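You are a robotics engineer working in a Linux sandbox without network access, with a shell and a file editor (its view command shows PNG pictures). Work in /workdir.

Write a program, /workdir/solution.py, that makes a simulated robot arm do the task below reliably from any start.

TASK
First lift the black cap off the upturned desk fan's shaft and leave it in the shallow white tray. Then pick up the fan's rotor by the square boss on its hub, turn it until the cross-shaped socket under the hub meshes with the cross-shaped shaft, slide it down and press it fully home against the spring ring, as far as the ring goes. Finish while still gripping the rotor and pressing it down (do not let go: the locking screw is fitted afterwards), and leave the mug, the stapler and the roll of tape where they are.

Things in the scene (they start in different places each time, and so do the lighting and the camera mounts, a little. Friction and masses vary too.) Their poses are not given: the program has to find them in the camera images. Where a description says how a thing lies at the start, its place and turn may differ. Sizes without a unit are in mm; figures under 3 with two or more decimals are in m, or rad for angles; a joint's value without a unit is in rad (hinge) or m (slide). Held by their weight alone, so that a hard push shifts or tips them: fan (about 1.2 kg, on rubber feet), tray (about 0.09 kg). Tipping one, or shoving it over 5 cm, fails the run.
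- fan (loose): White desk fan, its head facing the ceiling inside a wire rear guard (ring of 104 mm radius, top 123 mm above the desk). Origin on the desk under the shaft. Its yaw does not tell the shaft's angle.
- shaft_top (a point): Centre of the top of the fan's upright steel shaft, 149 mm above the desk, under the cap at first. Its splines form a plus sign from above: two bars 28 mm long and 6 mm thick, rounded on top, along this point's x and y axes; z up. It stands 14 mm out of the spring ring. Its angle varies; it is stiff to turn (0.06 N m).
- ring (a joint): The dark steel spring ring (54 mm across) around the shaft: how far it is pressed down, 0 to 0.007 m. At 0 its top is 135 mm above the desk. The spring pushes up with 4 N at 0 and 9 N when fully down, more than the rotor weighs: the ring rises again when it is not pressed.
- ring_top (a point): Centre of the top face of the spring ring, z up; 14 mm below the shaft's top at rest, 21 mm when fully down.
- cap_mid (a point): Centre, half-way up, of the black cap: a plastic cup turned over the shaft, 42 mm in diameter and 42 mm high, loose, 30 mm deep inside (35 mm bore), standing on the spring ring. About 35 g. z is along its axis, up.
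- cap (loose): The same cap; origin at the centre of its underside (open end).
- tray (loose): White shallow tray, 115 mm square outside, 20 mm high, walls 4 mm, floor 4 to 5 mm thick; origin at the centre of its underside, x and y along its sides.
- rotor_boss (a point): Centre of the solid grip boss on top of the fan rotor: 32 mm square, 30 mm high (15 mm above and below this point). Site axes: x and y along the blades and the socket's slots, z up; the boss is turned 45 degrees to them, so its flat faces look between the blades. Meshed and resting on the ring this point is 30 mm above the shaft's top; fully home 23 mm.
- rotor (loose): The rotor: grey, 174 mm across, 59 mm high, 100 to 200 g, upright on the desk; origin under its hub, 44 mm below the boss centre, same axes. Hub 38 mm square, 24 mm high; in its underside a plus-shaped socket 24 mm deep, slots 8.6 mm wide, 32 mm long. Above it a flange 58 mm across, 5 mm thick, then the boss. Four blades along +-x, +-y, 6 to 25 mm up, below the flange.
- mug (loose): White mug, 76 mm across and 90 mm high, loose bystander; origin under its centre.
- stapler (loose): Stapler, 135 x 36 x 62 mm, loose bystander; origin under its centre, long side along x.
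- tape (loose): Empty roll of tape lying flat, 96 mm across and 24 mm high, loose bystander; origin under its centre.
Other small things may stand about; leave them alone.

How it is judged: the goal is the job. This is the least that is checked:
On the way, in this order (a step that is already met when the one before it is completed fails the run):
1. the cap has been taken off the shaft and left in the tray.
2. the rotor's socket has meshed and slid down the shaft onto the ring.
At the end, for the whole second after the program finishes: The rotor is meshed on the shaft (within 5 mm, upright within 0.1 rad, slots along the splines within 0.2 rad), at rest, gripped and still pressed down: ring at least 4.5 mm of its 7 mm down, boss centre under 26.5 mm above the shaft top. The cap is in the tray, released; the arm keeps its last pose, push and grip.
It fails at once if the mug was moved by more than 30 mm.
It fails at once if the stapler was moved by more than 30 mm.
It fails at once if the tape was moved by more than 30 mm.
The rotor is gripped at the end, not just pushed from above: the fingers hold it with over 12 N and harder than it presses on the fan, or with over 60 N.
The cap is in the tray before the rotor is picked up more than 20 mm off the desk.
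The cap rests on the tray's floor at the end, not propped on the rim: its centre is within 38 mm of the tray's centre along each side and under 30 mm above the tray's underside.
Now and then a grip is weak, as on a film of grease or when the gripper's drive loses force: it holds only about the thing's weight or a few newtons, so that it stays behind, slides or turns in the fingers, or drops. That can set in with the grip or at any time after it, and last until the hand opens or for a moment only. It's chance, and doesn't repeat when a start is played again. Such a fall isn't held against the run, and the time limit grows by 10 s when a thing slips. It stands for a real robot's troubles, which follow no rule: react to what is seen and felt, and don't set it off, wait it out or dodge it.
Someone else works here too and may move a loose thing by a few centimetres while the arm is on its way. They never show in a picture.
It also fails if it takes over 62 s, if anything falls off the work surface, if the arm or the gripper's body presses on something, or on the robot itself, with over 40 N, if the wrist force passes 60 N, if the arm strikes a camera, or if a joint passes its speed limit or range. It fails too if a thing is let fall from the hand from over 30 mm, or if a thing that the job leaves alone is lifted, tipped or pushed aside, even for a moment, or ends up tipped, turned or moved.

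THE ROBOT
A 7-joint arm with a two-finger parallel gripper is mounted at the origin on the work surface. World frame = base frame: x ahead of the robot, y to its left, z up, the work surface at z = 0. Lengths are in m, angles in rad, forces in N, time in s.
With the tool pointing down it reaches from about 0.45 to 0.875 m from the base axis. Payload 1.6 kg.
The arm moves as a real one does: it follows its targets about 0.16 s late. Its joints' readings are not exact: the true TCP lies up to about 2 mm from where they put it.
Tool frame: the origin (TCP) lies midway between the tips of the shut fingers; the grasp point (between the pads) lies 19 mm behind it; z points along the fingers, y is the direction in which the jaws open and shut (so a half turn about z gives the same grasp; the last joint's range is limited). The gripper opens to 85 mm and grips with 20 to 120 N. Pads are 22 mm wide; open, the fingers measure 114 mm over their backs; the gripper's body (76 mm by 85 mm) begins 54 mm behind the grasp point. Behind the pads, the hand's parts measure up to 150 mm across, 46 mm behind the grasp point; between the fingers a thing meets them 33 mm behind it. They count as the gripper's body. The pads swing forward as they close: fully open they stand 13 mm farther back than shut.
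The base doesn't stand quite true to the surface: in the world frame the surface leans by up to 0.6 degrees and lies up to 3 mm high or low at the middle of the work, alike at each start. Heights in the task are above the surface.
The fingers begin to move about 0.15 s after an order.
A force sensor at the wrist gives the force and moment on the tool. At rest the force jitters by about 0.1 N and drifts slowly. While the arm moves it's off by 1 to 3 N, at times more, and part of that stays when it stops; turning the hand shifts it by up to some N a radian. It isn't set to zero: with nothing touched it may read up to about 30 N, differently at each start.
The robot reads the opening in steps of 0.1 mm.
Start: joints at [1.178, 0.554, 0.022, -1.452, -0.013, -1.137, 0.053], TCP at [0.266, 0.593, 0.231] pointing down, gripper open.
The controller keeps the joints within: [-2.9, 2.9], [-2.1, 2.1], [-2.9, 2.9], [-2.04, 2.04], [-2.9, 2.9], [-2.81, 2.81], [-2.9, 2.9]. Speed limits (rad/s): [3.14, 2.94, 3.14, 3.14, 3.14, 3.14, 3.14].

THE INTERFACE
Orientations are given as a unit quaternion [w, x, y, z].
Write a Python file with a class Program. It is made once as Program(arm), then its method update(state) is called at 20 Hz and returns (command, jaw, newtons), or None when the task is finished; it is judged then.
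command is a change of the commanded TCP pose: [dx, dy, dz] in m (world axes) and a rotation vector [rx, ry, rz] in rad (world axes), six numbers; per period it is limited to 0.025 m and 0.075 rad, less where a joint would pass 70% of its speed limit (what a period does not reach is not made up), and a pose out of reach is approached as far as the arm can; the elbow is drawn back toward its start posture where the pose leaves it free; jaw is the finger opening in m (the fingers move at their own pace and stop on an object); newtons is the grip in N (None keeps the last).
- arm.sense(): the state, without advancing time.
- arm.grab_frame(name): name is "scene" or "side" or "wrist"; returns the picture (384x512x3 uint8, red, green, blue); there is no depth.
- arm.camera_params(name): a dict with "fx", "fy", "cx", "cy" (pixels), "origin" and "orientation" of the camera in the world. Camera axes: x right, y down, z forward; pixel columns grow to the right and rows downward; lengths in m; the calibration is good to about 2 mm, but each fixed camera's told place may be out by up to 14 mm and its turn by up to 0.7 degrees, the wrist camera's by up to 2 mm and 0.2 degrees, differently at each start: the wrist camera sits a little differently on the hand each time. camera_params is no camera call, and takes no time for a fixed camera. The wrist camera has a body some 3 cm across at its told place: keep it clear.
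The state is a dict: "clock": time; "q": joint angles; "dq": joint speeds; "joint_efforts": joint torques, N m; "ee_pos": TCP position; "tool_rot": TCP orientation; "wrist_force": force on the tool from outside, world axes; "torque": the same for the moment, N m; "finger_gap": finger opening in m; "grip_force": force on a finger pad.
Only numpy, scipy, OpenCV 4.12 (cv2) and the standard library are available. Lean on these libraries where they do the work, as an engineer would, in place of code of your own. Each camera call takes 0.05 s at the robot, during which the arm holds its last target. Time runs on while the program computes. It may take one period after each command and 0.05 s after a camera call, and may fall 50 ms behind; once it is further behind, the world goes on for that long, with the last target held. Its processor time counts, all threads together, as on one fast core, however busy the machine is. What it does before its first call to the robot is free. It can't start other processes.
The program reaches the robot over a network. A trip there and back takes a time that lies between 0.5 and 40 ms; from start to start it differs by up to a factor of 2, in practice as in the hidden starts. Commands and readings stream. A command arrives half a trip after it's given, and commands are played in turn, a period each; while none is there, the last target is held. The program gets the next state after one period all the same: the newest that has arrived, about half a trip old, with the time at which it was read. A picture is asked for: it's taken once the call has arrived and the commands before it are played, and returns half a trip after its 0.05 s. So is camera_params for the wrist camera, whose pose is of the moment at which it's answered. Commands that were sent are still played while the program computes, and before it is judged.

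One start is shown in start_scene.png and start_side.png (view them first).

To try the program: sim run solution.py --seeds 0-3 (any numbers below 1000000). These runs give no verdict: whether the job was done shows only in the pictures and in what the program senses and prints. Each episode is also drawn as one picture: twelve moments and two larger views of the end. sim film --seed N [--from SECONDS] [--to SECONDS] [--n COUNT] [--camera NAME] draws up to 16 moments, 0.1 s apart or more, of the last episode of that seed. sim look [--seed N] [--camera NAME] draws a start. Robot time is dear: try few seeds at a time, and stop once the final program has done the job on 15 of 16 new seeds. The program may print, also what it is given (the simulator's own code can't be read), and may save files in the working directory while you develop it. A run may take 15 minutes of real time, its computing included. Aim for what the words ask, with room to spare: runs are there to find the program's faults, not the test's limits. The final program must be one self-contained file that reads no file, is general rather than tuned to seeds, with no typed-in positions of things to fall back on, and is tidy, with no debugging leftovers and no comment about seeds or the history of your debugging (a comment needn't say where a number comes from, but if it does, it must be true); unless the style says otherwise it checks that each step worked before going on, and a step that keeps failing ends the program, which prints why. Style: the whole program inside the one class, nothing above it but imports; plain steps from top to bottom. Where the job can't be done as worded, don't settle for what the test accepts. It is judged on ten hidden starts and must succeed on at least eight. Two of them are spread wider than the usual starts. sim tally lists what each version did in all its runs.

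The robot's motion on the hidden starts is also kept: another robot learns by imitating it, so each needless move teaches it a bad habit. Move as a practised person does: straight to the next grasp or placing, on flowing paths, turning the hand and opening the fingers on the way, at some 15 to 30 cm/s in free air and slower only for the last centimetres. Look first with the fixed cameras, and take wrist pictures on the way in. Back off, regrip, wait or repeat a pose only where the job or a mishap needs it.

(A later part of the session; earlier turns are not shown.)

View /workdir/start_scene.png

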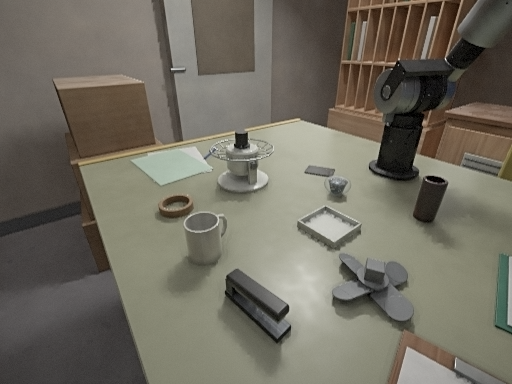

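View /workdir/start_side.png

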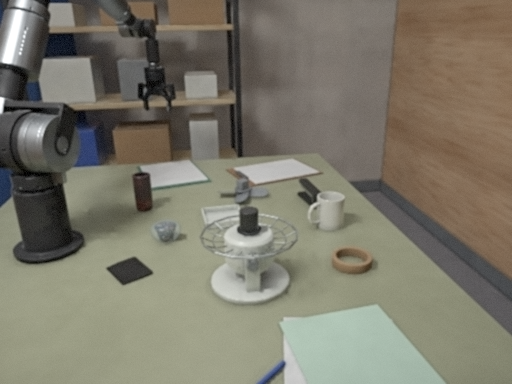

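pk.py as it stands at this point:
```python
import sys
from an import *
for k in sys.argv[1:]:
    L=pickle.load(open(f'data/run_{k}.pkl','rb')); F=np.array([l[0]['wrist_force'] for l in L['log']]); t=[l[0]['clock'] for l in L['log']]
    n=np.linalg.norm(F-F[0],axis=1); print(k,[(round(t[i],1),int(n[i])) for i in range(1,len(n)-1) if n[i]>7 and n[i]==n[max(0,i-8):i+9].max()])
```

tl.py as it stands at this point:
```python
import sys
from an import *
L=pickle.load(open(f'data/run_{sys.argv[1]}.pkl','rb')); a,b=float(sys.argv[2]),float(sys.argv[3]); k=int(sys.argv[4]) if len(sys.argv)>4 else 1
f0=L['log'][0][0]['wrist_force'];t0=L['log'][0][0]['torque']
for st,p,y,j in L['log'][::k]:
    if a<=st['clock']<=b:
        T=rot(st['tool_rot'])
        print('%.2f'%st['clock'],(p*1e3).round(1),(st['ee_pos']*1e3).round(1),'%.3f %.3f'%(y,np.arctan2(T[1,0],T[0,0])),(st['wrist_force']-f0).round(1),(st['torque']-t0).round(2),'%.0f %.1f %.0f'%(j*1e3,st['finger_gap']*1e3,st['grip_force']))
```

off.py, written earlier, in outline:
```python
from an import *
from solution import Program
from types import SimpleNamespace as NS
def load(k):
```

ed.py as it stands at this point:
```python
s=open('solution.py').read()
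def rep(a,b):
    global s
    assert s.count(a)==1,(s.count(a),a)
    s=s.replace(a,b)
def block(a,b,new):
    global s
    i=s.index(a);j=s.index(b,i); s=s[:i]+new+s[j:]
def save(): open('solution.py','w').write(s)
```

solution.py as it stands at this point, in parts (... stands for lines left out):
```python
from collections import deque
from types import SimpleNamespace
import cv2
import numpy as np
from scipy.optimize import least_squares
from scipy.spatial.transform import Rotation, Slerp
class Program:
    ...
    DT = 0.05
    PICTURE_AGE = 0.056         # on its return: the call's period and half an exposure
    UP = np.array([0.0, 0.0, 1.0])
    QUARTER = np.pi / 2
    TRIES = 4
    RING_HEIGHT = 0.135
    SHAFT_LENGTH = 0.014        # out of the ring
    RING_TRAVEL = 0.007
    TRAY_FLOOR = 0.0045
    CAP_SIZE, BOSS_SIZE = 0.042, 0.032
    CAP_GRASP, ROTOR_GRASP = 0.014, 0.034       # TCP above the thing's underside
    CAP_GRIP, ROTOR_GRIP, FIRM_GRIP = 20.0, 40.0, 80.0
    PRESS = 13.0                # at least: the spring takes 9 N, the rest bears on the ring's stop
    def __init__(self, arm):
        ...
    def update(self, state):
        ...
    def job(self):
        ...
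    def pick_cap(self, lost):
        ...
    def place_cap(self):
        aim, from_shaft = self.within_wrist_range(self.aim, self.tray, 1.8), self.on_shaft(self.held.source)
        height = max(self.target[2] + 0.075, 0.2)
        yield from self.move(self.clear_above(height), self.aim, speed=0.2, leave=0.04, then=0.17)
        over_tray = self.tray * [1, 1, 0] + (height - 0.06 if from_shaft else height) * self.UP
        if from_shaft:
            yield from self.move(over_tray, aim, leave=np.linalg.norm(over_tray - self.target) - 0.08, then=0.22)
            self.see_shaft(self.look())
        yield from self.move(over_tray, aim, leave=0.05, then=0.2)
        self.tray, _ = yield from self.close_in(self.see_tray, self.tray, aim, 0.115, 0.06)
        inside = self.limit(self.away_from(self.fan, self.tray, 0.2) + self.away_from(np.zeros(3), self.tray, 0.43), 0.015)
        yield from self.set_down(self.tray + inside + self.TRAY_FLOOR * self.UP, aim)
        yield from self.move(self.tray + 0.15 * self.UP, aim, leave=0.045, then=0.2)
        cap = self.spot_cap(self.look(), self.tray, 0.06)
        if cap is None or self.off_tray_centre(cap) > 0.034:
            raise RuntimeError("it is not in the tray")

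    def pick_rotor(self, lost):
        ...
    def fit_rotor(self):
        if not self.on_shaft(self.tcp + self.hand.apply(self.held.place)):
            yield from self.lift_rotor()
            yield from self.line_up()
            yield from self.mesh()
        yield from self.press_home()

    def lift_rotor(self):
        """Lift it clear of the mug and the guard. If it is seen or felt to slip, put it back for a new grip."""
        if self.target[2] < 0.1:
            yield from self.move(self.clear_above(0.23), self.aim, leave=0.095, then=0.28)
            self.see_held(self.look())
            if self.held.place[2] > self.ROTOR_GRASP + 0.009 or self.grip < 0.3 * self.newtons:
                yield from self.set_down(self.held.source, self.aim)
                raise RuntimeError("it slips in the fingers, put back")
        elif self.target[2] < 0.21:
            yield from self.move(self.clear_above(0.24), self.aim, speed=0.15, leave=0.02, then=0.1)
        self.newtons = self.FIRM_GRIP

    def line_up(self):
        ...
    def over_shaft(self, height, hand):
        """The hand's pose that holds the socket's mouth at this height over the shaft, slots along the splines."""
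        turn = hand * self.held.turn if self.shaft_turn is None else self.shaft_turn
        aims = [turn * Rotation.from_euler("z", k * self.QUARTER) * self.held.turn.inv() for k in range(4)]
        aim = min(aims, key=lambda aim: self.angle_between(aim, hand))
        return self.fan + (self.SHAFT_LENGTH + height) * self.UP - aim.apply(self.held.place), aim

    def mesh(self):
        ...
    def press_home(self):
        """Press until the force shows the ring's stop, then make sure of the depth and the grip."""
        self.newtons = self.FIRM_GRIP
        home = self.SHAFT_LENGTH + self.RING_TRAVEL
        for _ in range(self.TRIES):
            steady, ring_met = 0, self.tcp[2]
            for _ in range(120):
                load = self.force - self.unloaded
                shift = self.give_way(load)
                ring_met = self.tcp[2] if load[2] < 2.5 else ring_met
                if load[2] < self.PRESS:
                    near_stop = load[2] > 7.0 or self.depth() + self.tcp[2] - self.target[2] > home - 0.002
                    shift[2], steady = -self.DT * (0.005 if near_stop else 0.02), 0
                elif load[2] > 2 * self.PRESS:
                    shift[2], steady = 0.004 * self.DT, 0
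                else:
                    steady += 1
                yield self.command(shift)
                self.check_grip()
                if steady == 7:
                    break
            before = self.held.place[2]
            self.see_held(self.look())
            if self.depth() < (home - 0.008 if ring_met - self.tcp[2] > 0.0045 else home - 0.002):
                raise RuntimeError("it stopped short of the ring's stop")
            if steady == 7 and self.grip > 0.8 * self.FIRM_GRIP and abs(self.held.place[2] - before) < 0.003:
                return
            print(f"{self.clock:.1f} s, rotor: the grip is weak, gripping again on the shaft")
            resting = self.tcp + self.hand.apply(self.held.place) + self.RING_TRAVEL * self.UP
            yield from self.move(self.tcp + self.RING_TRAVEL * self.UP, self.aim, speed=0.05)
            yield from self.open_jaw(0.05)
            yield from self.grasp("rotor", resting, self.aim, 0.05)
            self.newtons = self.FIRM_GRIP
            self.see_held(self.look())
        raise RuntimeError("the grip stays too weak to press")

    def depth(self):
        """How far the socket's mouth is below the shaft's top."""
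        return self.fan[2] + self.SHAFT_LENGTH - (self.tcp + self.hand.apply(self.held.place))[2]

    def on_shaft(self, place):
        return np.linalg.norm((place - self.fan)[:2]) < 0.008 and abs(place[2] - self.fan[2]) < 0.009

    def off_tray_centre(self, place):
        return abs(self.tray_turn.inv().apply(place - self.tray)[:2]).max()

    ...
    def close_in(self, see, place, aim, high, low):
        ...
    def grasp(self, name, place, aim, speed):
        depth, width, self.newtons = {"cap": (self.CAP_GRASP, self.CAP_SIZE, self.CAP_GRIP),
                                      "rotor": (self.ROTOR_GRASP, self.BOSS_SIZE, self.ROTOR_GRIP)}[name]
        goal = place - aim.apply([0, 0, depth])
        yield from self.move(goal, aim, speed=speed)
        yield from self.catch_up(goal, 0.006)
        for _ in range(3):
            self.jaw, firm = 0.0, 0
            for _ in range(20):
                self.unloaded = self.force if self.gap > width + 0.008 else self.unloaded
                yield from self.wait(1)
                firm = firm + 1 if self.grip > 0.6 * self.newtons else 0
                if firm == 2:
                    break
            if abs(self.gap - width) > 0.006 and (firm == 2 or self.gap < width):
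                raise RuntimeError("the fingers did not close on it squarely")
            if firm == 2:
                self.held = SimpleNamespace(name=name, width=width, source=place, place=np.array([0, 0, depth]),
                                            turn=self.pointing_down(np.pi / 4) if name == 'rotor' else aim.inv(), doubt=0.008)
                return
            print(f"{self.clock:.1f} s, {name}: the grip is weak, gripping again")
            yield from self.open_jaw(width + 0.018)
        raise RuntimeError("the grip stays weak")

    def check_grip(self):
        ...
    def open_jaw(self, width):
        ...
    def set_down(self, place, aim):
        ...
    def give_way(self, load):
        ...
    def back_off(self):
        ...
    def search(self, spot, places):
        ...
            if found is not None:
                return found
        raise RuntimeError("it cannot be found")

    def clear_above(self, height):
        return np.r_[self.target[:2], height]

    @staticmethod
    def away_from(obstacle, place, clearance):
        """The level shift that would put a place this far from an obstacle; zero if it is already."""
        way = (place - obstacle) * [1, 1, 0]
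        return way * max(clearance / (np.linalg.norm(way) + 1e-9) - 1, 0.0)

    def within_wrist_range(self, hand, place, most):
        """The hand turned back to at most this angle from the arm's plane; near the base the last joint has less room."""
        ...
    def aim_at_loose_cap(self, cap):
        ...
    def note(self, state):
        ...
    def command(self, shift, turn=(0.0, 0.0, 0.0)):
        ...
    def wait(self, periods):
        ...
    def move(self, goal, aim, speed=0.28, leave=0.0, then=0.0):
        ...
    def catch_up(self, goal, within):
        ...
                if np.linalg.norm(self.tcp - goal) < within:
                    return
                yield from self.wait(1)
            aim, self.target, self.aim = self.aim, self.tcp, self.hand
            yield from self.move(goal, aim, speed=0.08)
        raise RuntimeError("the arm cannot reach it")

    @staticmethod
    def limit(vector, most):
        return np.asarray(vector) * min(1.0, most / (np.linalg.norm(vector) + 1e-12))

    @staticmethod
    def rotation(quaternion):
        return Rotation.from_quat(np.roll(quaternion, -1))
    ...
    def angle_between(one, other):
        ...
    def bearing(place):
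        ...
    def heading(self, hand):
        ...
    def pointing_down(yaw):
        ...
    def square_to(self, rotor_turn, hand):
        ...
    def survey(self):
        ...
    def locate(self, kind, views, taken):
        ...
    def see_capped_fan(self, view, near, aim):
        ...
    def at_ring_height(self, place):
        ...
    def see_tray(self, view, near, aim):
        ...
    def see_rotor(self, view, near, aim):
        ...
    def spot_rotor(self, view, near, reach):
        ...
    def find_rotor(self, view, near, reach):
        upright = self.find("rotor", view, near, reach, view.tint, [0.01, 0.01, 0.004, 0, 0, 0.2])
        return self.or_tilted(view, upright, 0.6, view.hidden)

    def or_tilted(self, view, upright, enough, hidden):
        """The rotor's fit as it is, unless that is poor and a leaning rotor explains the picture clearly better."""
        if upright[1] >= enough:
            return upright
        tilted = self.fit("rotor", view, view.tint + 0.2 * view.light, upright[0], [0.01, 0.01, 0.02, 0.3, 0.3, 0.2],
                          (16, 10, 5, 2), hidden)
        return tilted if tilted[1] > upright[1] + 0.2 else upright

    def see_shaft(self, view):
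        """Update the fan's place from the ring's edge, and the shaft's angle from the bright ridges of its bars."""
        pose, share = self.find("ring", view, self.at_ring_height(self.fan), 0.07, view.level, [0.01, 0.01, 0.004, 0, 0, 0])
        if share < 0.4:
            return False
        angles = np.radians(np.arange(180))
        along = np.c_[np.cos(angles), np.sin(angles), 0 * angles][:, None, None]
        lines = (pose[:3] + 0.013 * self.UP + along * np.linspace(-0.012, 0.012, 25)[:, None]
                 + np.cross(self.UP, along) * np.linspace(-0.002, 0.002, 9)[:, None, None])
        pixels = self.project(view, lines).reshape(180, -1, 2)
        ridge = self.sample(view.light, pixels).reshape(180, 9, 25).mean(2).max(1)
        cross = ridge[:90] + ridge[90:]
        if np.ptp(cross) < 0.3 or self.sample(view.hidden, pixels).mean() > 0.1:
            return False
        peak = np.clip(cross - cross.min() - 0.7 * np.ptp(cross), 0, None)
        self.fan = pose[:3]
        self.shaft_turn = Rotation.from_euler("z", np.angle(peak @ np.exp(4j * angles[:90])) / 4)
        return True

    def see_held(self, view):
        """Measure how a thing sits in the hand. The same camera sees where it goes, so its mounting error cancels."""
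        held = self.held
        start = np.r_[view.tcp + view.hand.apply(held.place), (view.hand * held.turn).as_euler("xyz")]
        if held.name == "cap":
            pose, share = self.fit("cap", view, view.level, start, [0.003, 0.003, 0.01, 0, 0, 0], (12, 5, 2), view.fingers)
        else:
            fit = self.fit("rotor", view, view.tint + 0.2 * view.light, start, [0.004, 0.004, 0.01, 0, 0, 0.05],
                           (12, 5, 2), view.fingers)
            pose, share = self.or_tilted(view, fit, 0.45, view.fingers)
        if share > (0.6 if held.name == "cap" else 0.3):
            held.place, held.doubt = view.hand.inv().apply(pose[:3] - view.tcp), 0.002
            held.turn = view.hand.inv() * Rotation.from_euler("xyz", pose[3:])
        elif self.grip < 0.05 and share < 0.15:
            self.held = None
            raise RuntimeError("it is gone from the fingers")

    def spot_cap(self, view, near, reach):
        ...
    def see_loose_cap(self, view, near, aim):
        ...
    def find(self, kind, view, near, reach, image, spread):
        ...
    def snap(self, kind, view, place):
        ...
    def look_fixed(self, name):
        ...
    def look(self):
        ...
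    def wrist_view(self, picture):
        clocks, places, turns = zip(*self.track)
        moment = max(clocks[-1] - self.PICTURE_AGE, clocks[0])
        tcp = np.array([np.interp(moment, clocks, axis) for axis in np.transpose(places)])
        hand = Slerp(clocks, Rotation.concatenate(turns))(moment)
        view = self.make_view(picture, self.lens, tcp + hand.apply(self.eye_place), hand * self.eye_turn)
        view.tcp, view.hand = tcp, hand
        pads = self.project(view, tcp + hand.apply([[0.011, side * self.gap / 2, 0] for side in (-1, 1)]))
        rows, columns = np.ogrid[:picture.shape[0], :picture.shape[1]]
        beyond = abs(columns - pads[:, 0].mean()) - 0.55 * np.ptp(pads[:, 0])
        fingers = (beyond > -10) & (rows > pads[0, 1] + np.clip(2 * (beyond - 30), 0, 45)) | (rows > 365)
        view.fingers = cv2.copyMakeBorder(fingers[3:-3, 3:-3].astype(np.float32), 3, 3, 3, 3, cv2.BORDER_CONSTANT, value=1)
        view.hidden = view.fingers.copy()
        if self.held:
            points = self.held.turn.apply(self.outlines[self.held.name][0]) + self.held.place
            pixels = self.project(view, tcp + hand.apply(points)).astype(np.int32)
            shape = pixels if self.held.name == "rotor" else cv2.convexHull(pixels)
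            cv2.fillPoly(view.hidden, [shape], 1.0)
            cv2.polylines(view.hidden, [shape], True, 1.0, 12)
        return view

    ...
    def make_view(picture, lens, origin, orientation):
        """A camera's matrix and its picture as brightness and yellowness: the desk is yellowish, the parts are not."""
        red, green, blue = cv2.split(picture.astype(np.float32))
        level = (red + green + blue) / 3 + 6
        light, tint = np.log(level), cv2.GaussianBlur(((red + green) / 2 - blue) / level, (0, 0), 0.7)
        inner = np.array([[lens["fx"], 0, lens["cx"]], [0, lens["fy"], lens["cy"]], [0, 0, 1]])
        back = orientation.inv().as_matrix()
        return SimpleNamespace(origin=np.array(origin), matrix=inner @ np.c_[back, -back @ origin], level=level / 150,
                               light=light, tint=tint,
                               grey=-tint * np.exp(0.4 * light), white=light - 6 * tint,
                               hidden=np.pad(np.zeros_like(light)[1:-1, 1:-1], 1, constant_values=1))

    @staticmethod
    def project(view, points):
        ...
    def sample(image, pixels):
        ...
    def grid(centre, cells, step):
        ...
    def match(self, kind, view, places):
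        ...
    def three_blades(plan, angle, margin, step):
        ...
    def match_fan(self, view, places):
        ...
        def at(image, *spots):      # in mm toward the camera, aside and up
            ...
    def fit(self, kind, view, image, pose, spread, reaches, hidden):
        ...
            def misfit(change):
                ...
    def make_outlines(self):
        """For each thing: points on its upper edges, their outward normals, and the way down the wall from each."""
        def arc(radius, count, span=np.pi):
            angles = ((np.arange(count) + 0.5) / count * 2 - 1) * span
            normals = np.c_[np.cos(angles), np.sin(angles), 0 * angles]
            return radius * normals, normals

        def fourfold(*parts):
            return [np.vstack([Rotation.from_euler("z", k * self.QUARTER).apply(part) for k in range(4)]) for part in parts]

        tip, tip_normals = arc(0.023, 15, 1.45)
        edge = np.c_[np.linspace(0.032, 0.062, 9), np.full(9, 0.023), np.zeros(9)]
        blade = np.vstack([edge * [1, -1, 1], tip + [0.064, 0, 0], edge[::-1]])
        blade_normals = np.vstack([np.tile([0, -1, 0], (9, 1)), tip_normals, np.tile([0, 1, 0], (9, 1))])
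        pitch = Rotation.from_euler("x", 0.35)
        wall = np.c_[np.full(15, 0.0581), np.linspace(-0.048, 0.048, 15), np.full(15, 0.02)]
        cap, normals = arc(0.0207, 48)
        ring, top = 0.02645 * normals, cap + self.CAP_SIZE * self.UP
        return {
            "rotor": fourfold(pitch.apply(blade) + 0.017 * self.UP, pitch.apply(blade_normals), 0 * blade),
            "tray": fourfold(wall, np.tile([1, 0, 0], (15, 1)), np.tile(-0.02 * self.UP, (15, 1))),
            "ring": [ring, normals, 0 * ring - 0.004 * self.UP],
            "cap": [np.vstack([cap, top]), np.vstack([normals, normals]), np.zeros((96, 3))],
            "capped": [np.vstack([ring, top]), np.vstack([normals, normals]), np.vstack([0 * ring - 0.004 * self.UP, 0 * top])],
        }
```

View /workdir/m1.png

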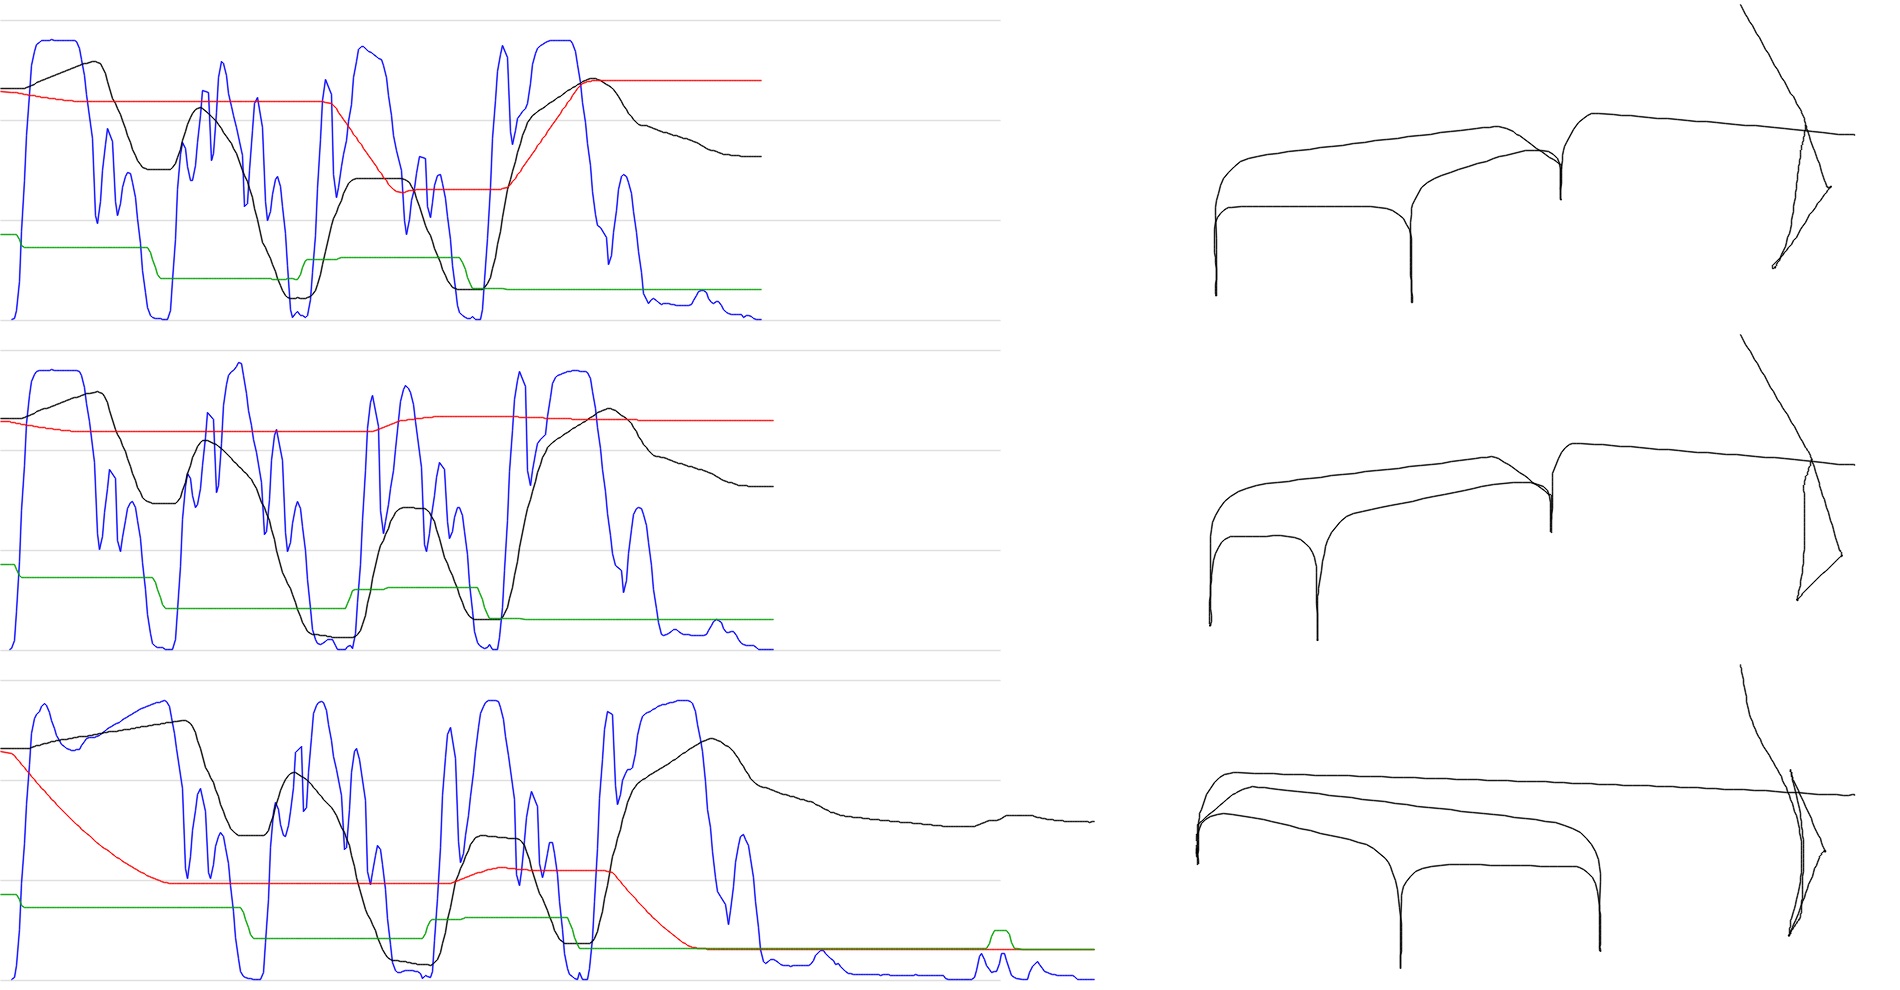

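```bash
cd /workdir; python3 pk.py 0.9334 0.9318 0.9392; python3 tl.py 0.9334 5.6 6.3; python3 tl.py 0.9392 15.8 19.4 4; cat > t5.py <<'E'
from off import *
import glob
for f in sorted(glob.glob('data/run_*')):
    L,P=load(f[9:-4]); P.grip=50
    F=[x for x in L['fits'] if x[1]=='ring' and x[3]>.6 and L['views'][x[0]]['held'] and L['views'][x[0]]['held']['name']=='rotor']
    if not F: continue
    i=F[0][0]; v=view(L,P,i); P.see_held(v); p0=P.held.place.copy(); t0=P.held.turn; o=[]
    for dz,tl in((.008,0),(.014,0),(.02,0),(0,.08),(.008,-.15)):
        P.held.place=p0-[0,0,dz]; P.held.turn=R.from_euler('y',tl)*t0; P.see_held(v); o.append('%.1f/%.2f'%(np.linalg.norm(P.held.place-p0)*1e3,P.angle_between(P.held.turn,t0)))
    print(f,o)
E
python3 t5.py
```

```text
0.9334 [(5.8, 34), (9.4, 24), (15.1, 20)]
0.9318 [(6.8, 18), (9.8, 19)]
0.9392 [(8.4, 10), (11.6, 20), (19.4, 19), (21.8, 19)]
5.61 [541.2  39.8  19.8] [540.   39.5  34.9] 0.976 0.976 [ 0.1 -0.1 -0.2] [-0. -0. -0.] 0 41.0 23
5.66 [541.2  39.8  19.2] [540.1  39.5  29.3] 0.976 0.976 [-0.2 -0.8 -0.8] [ 0.01  0.   -0.  ] 0 41.0 23
5.71 [541.2  39.8  18.8] [540.2  39.6  24.9] 0.976 0.976 [-0.2  0.4 -1.4] [-0.  0. -0.] 0 41.0 23
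5.76 [541.2  39.8  22.7] [540.3  39.5  22.2] 0.976 0.976 [-5.7  1.1 34.2] [ 0.42  1.12 -0.02] 0 41.1 26
5.81 [541.2  39.8  22.7] [540.6  39.4  21.8] 0.976 0.976 [-5.6  2.  30. ] [0.42 0.98 0.  ] 60 41.1 26
5.86 [541.2  39.8  22.7] [540.7  39.4  21.8] 0.976 0.976 [-5.   1.7 27.7] [0.3  0.99 0.01] 60 41.1 26
5.91 [541.2  39.8  22.7] [541.   39.4  22. ] 0.976 0.976 [-2.  -0.   7.9] [-0.01  0.34  0.01] 60 41.0 24
5.96 [541.2  39.8  22.7] [541.4  39.5  22. ] 0.976 0.976 [-0.3 -0.5  3. ] [-0.06  0.1   0.  ] 60 41.0 24
6.01 [541.2  39.8  22.7] [541.4  39.7  22. ] 0.976 0.976 [0.3 0.1 0. ] [ 0. -0.  0.] 60 45.7 0
6.06 [541.2  39.8  25. ] [541.3  39.9  21.9] 0.976 0.976 [-0.   0.2  0. ] [-0. -0.  0.] 60 53.0 0
6.11 [541.   39.8  29.5] [541.3  40.   21.9] 0.976 0.976 [ 0.   0.2 -0.1] [-0.  0.  0.] 60 59.4 0
6.16 [540.9  39.8  36.2] [541.4  40.1  22.1] 0.976 0.975 [ 0.3  0.2 -0.3] [ 0.   -0.    0.01] 60 60.0 0
6.21 [540.6  39.7  45.2] [540.9  40.2  23.1] 0.976 0.975 [-0.1  0.2 -0.7] [-0.   -0.01 -0.01] 60 60.0 0
6.26 [540.3  39.7  56.4] [540.2  40.2  25.3] 0.976 0.975 [-0.7 -0.5 -0.4] [-0.01 -0.   -0.  ] 60 60.0 0
15.82 [ 412.9 -228.7  180.9] [ 413.  -228.7  183.8] -2.155 -2.155 [-0.6 -1.5 -1.8] [ 0.02 -0.   -0.09] 0 31.5 28
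16.02 [ 412.9 -228.7  178.1] [ 413.  -228.7  181. ] -2.155 -2.155 [-0.3 -1.1 -1.7] [ 0.03 -0.   -0.09] 0 31.5 28
16.22 [ 412.9 -228.7  172.9] [ 413.  -228.8  178.1] -2.155 -2.155 [-0.8 -1.7 -1.7] [ 0.02 -0.01 -0.08] 0 31.5 28
16.42 [ 412.9 -228.7  167.9] [ 413.  -228.7  173. ] -2.155 -2.155 [-0.3 -1.4 -1.8] [ 0.04 -0.01 -0.1 ] 0 31.5 28
16.62 [ 412.9 -228.7  163.9] [ 412.9 -228.8  168. ] -2.155 -2.155 [-0.5 -1.6 -1.9] [ 0.03 -0.01 -0.08] 0 31.5 28
16.82 [ 412.9 -228.7  162.9] [ 412.9 -228.9  164.7] -2.155 -2.155 [-1.2 -1.   3.2] [ 0.15  0.18 -0.08] 0 31.6 28
17.02 [ 412.9 -228.7  161.9] [ 413.  -228.9  163.2] -2.155 -2.155 [-1.  -1.1  3.5] [ 0.14  0.18 -0.09] 0 31.6 28
17.22 [ 412.9 -228.7  160.9] [ 413.  -228.8  162. ] -2.155 -2.155 [-0.9 -1.2  3.2] [ 0.13  0.17 -0.09] 0 31.6 28
17.42 [ 412.9 -228.7  159.9] [ 413.  -228.8  161. ] -2.155 -2.155 [-0.7 -1.6  3.1] [ 0.13  0.13 -0.08] 0 31.6 28
17.62 [ 412.9 -228.7  158.9] [ 413.  -228.8  160. ] -2.155 -2.155 [-0.6 -1.6  3.4] [ 0.12  0.11 -0.08] 0 31.6 28
17.82 [ 412.9 -228.7  157.9] [ 413.  -228.8  159. ] -2.155 -2.155 [-0.6 -1.3  3.5] [ 0.12  0.11 -0.09] 0 31.6 28
18.02 [ 412.9 -228.7  156.9] [ 413.  -228.8  158. ] -2.155 -2.155 [-0.8 -1.   4.3] [ 0.16  0.11 -0.08] 0 31.6 28
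18.22 [ 412.9 -228.7  155.9] [ 413.  -228.8  157. ] -2.155 -2.155 [-0.9 -1.   4.9] [ 0.18  0.12 -0.08] 0 31.6 28
18.42 [ 412.9 -228.7  154.9] [ 413.  -228.8  156. ] -2.155 -2.155 [-0.5 -1.1  5.6] [ 0.22  0.13 -0.08] 0 31.6 28
18.62 [ 412.9 -228.7  153.9] [ 413.  -228.8  155.1] -2.155 -2.155 [-0.7 -0.8  6.2] [ 0.25  0.15 -0.09] 0 31.7 28
18.82 [ 412.9 -228.7  152.9] [ 413.  -228.8  154.1] -2.155 -2.155 [-0.6 -0.7  6.7] [ 0.28  0.17 -0.09] 0 31.7 28
19.02 [ 412.8 -228.7  152.6] [ 413.  -228.8  153.8] -2.155 -2.155 [-2.2  1.  16.8] [ 0.64  0.43 -0.08] 0 31.7 28
19.22 [ 412.7 -228.5  152.6] [ 413.  -228.8  153.8] -2.155 -2.155 [-2.6  1.2 17.8] [ 0.69  0.54 -0.08] 0 31.8 28
data/run_0.9184.pkl ['0.0/0.00', '0.0/0.00', '0.0/0.00', '0.9/0.04', '6.5/0.15']
data/run_0.9195.pkl ['0.0/0.00', '0.0/0.00', '0.0/0.00', '5.4/0.08', '7.0/0.15']
data/run_0.9262.pkl ['0.0/0.00', '0.1/0.00', '0.1/0.00', '2.8/0.08', '5.1/0.15']
data/run_0.9289.pkl ['0.0/0.00', '0.0/0.00', '1.3/0.01', '1.7/0.08', '7.4/0.15']
data/run_0.9293.pkl ['0.0/0.00', '0.0/0.00', '1.0/0.05', '2.6/0.08', '5.5/0.15']
data/run_0.9298.pkl ['0.0/0.00', '0.0/0.00', '0.0/0.00', '2.6/0.08', '0.2/0.04']
data/run_0.9318.pkl ['0.0/0.00', '0.0/0.00', '0.0/0.00', '3.4/0.08', '0.5/0.02']
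data/run_0.9325.pkl ['0.0/0.00', '0.0/0.00', '0.0/0.00', '3.6/0.08', '7.6/0.15']
data/run_0.9334.pkl ['0.1/0.00', '0.1/0.00', '0.0/0.00', '4.7/0.08', '7.3/0.15']
data/run_0.9364.pkl ['0.0/0.00', '0.0/0.00', '0.0/0.00', '3.1/0.08', '7.1/0.15']
data/run_0.9392.pkl ['0.0/0.00', '0.1/0.00', '1.8/0.01', '2.3/0.08', '5.8/0.15']
data/run_0.9415.pkl ['0.0/0.00', '0.0/0.00', '0.0/0.00', '4.2/0.08', '7.7/0.15']
data/run_0.9430.pkl ['0.2/0.00', '0.1/0.00', '0.1/0.00', '3.7/0.08', '6.9/0.15']
data/run_0.9448.pkl ['0.0/0.00', '0.0/0.00', '0.0/0.00', '0.7/0.03', '6.0/0.15']
data/run_0.9642.pkl ['0.0/0.00', '0.0/0.00', '0.7/0.04', '0.5/0.04', '6.6/0.15']
```

```bash
cd /workdir; python3 - <<'E'
from ed import *
# in-hand rotor outline
rep('''        return {
            "rotor": fourfold(pitch.apply(blade) + 0.017 * self.UP, pitch.apply(blade_normals), 0 * blade),
''','''        rotor = fourfold(pitch.apply(blade) + 0.017 * self.UP, pitch.apply(blade_normals), 0 * blade)
        # In the hand: x toward the camera, between two blades; only what the camera sees, and the boss's far edge.
        shown = np.r_[25:33, 33:99, 99:107]
        boss = [np.c_[np.full(12, -0.016), np.linspace(0.009, -0.009, 12), np.full(12, 0.059)],
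                np.tile([-1, 0, 0], (12, 1)), np.zeros((12, 3))]
        held = [np.vstack([Rotation.from_euler("z", -1.5 * self.QUARTER).apply(part[shown]), more])
                for part, more in zip(rotor, boss)]
        return {
            "rotor": rotor,
            "held rotor": held,
''')
block("        start = np.r_[view.tcp + view.hand.apply(held.place)","        if share > (0.6",'''        start = np.r_[view.tcp + view.hand.apply(held.place), (view.hand * held.turn).as_euler("xyz")]
        if held.name == "cap":
            pose, share = self.fit("cap", view, view.level, start, [0.003, 0.003, 0.01, 0, 0, 0], (12, 5, 2), view.fingers)
        else:
            pose, share = self.fit("held rotor", view, view.not_rotor, start, [0.004, 0.004, 0.012, 0, 0, 0.05],
                                   (12, 5, 2), view.fingers)
            if share < 0.5 or np.linalg.norm(pose[:3] - start[:3]) > 0.002:     # it may have turned between the pads
                turned = self.fit("held rotor", view, view.not_rotor, pose, [0.004, 0.004, 0.01, 0, 0.2, 0.05],
                                  (18, 8, 4, 2), view.fingers)
                pose, share = turned if turned[1] > share + 0.12 else (pose, share)
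''')
block("        upright = self.find(\"rotor\"","    def see_shaft",'''        """The rotor standing upright, unless that fits poorly and a leaning one explains the picture clearly better."""
        pose, share = self.find("rotor", view, near, reach, view.tint, [0.01, 0.01, 0.004, 0, 0, 0.2])
        if share < 0.6:
            leaning = self.fit("rotor", view, view.not_rotor, pose, [0.01, 0.01, 0.02, 0.3, 0.3, 0.2],
                               (16, 10, 5, 2), view.hidden)
            if leaning[1] > share + 0.2:
                return leaning
        return pose, share

''')
block("        return SimpleNamespace(origin=np.array(origin)","    @staticmethod\n    def project",'''        return SimpleNamespace(origin=np.array(origin), matrix=inner @ np.c_[back, -back @ origin],
                               level=level / 150, light=light, tint=tint, white=light - 6 * tint,
                               grey=-tint * np.exp(0.4 * light), not_rotor=tint + 0.2 * light,
                               hidden=np.pad(np.zeros_like(light)[1:-1, 1:-1], 1, constant_values=1))

''')
rep("self.outlines[self.held.name][0]) + self.held.place","self.outlines[\"cap\" if self.held.name == \"cap\" else \"held rotor\"][0]) + self.held.place")
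rep('''aims = [turn * Rotation.from_euler("z", k * self.QUARTER) * self.held.turn.inv() for k in range(4)]''',
    '''aims = [turn * Rotation.from_euler("z", (k + 0.5) * self.QUARTER) * self.held.turn.inv() for k in range(4)]''')
rep("turn = hand * self.held.turn if self.shaft_turn is None else self.shaft_turn",'''turn = Rotation.from_euler("z", self.heading(hand) + np.pi / 4) if self.shaft_turn is None else self.shaft_turn''')
rep('''self.held = SimpleNamespace(name=name, width=width, source=place, place=np.array([0, 0, depth]),
                                            turn=self.pointing_down(np.pi / 4) if name == 'rotor' else aim.inv(), doubt=0.008)''',
'''turn = aim.inv() if name == "cap" else self.pointing_down(0.0)
                self.held = SimpleNamespace(name=name, width=width, place=depth * self.UP, turn=turn, doubt=0.008)''')
rep("self.on_shaft(self.held.source)","self.on_shaft(self.held_place())")
rep("self.set_down(self.held.source, self.aim)","self.set_down(self.rotor, self.aim)")
s_=__import__('ed'); s_.s=s_.s.replace("(self.tcp + self.hand.apply(self.held.place))[2]","self.held_place()[2]").replace("self.tcp + self.hand.apply(self.held.place)","self.held_place()")
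rep("    def on_shaft(self",'''    def held_place(self):
        return self.tcp + self.hand.apply(self.held.place)

    def on_shaft(self''')
rep("< 0.008 and abs(place[2]","< 0.012 and abs(place[2]")
save()
E
sed -i "s/P.held.turn=R.from_euler('y',tl)\*t0/P.held.turn=R.from_euler('y',tl)*t0/; s/v=view(L,P,i); P.see_held(v);/v=view(L,P,i); P.held.turn=P.pointing_down(0); q=P.held.place.copy(); P.see_held(v); print(((P.held.place-q)*1e3).round(1),P.held.turn.apply([0,0,1]).round(2),end=' ');/; s/(.008,-.15)/(.008,-.15),(.004,.15),(0,-.05)/" t5.py; python3 t5.py
cat > t6.py <<'E'
from off import *
import glob
for f in sorted(glob.glob('data/run_*')):
    L,P=load(f[9:-4]); T=[x for x in L['fits'] if x[1]=='tray']; C=[x for x in L['fits'] if x[1]=='cap']; G=[x for x in L['fits'] if x[1]=='ring' and x[3]>.6]
    if not C: continue
    v=L['views'][T[-1][0]]; off=v['tcp'][2]-C[-1][2][2]; f0=None
    for st,p,y,j in L['log']:
        if st['clock']>v['t']+.3:
            f0=st['wrist_force'][2] if f0 is None else f0
            if st['wrist_force'][2]-f0>3 or j>0: break
    print(f,'contact' if j==0 or st['wrist_force'][2]-f0>3 else 'none   ','%.1f'%(1e3*(st['ee_pos'][2]-off-.0045-T[-1][2][2])),[round(x[2][2]*1e3,1) for x in T],round(off*1e3,1),C[-1][3])
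E
python3 t6.py
```

```text
[-0.8  0.   1.6] [ 0.06  0.   -1.  ] data/run_0.9184.pkl ['0.0/0.00', '0.0/0.00', '0.0/0.00', '0.0/0.00', '8.8/0.15', '0.1/0.00', '0.0/0.00']
[ 0.3 -0.2  1.2] [-0.  0. -1.] data/run_0.9195.pkl ['2.5/0.06', '2.5/0.06', '2.5/0.06', '2.4/0.06', '2.5/0.06', '2.4/0.06', '2.3/0.05']
[ 0.2 -0.   1. ] [-0.  0. -1.] data/run_0.9262.pkl ['0.1/0.00', '0.1/0.00', '1.0/0.01', '2.9/0.08', '8.3/0.15', '6.0/0.15', '2.5/0.05']
[ 0.  -0.1  0.4] [ 0. -0. -1.] data/run_0.9289.pkl ['0.0/0.00', '0.0/0.00', '0.0/0.00', '2.8/0.06', '2.8/0.06', '2.7/0.06', '2.2/0.05']
[0.2 0.  0.7] [-0.  0. -1.] data/run_0.9293.pkl ['0.0/0.00', '0.0/0.00', '1.2/0.03', '1.2/0.03', '7.9/0.15', '1.2/0.03', '2.1/0.05']
[ 0.1 -0.1  1.3] [-0.  0. -1.] data/run_0.9298.pkl ['0.0/0.00', '0.0/0.00', '0.0/0.00', '3.1/0.08', '7.7/0.15', '2.2/0.05', '2.3/0.05']
[-0.4  0.1  0.1] [ 0.05  0.   -1.  ] data/run_0.9318.pkl ['0.0/0.00', '0.1/0.00', '0.0/0.00', '3.7/0.08', '0.1/0.00', '6.6/0.16', '2.5/0.05']
[0.2 0.1 0.6] [ 0. -0. -1.] data/run_0.9325.pkl ['0.0/0.00', '0.0/0.00', '0.0/0.00', '3.3/0.08', '0.7/0.02', '0.6/0.02', '2.0/0.05']
[ 0.  -0.1 -1.2] [ 0.05  0.   -1.  ] data/run_0.9334.pkl ['0.0/0.00', '0.0/0.00', '0.4/0.00', '3.9/0.08', '8.9/0.15', '6.3/0.15', '2.6/0.05']
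[0.2 0.  0.5] [ 0. -0. -1.] data/run_0.9364.pkl ['0.0/0.00', '0.0/0.00', '20.0/0.00', '2.2/0.05', '2.2/0.05', '2.1/0.05', '2.2/0.05']
[0.4 0.  1.5] [ 0. -0. -1.] data/run_0.9392.pkl ['0.1/0.00', '3.0/0.06', '3.0/0.06', '3.0/0.06', '3.0/0.06', '2.9/0.06', '2.8/0.05']
[ 0.7 -1.   0. ] [-0.  0. -1.] data/run_0.9415.pkl ['0.0/0.00', '0.0/0.00', '0.1/0.00', '2.0/0.05', '2.1/0.05', '2.0/0.05', '2.3/0.05']
[0.6 0.1 0.9] [ 0.  0. -1.] data/run_0.9430.pkl ['1.9/0.04', '1.9/0.04', '1.9/0.04', '1.9/0.04', '1.9/0.04', '1.9/0.04', '2.4/0.05']
[0.8 0.1 1.5] [ 0. -0. -1.] data/run_0.9448.pkl ['0.0/0.00', '0.0/0.00', '0.0/0.00', '2.5/0.06', '2.6/0.06', '2.4/0.06', '2.2/0.05']
[ 0.  -0.2  0.4] [-0.  0. -1.] data/run_0.9642.pkl ['0.0/0.00', '0.1/0.00', '3.1/0.07', '3.0/0.07', '3.1/0.07', '3.0/0.07', '2.2/0.05']
data/run_0.9184.pkl contact -0.9 [np.float64(-4.0), np.float64(-4.8)] 14.1 1.0
data/run_0.9195.pkl contact 2.0 [np.float64(-6.6), np.float64(-8.2)] 13.3 1.0
data/run_0.9262.pkl none    -0.9 [np.float64(-3.7), np.float64(-3.5)] 16.4 1.0
data/run_0.9289.pkl contact -0.0 [np.float64(-5.8), np.float64(-5.3)] 13.0 1.0
data/run_0.9293.pkl contact -0.0 [np.float64(-5.5), np.float64(-6.1)] 12.3 1.0
data/run_0.9298.pkl none    -0.9 [np.float64(-3.4), np.float64(-2.8)] 14.6 1.0
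data/run_0.9318.pkl contact -0.2 [np.float64(-4.5), np.float64(-6.7)] 14.9 0.9696969696969697
data/run_0.9334.pkl contact 5.0 [np.float64(-4.7), np.float64(-5.3)] 17.9 1.0
data/run_0.9364.pkl contact -9.5 [np.float64(-4.6), np.float64(-5.2)] 28.3 0.1794871794871795
data/run_0.9392.pkl none    -0.9 [np.float64(-6.9), np.float64(-4.4)] 17.1 0.9696969696969697
data/run_0.9415.pkl contact -0.8 [np.float64(-8.0), np.float64(-5.1)] 14.2 1.0
data/run_0.9430.pkl contact -0.2 [np.float64(-2.8), np.float64(-4.9)] 18.8 1.0
data/run_0.9448.pkl contact -0.7 [np.float64(-1.5), np.float64(-3.0)] 18.8 0.972972972972973
data/run_0.9642.pkl contact -0.7 [np.float64(-5.2), np.float64(-4.9)] 13.0 0.96875
```

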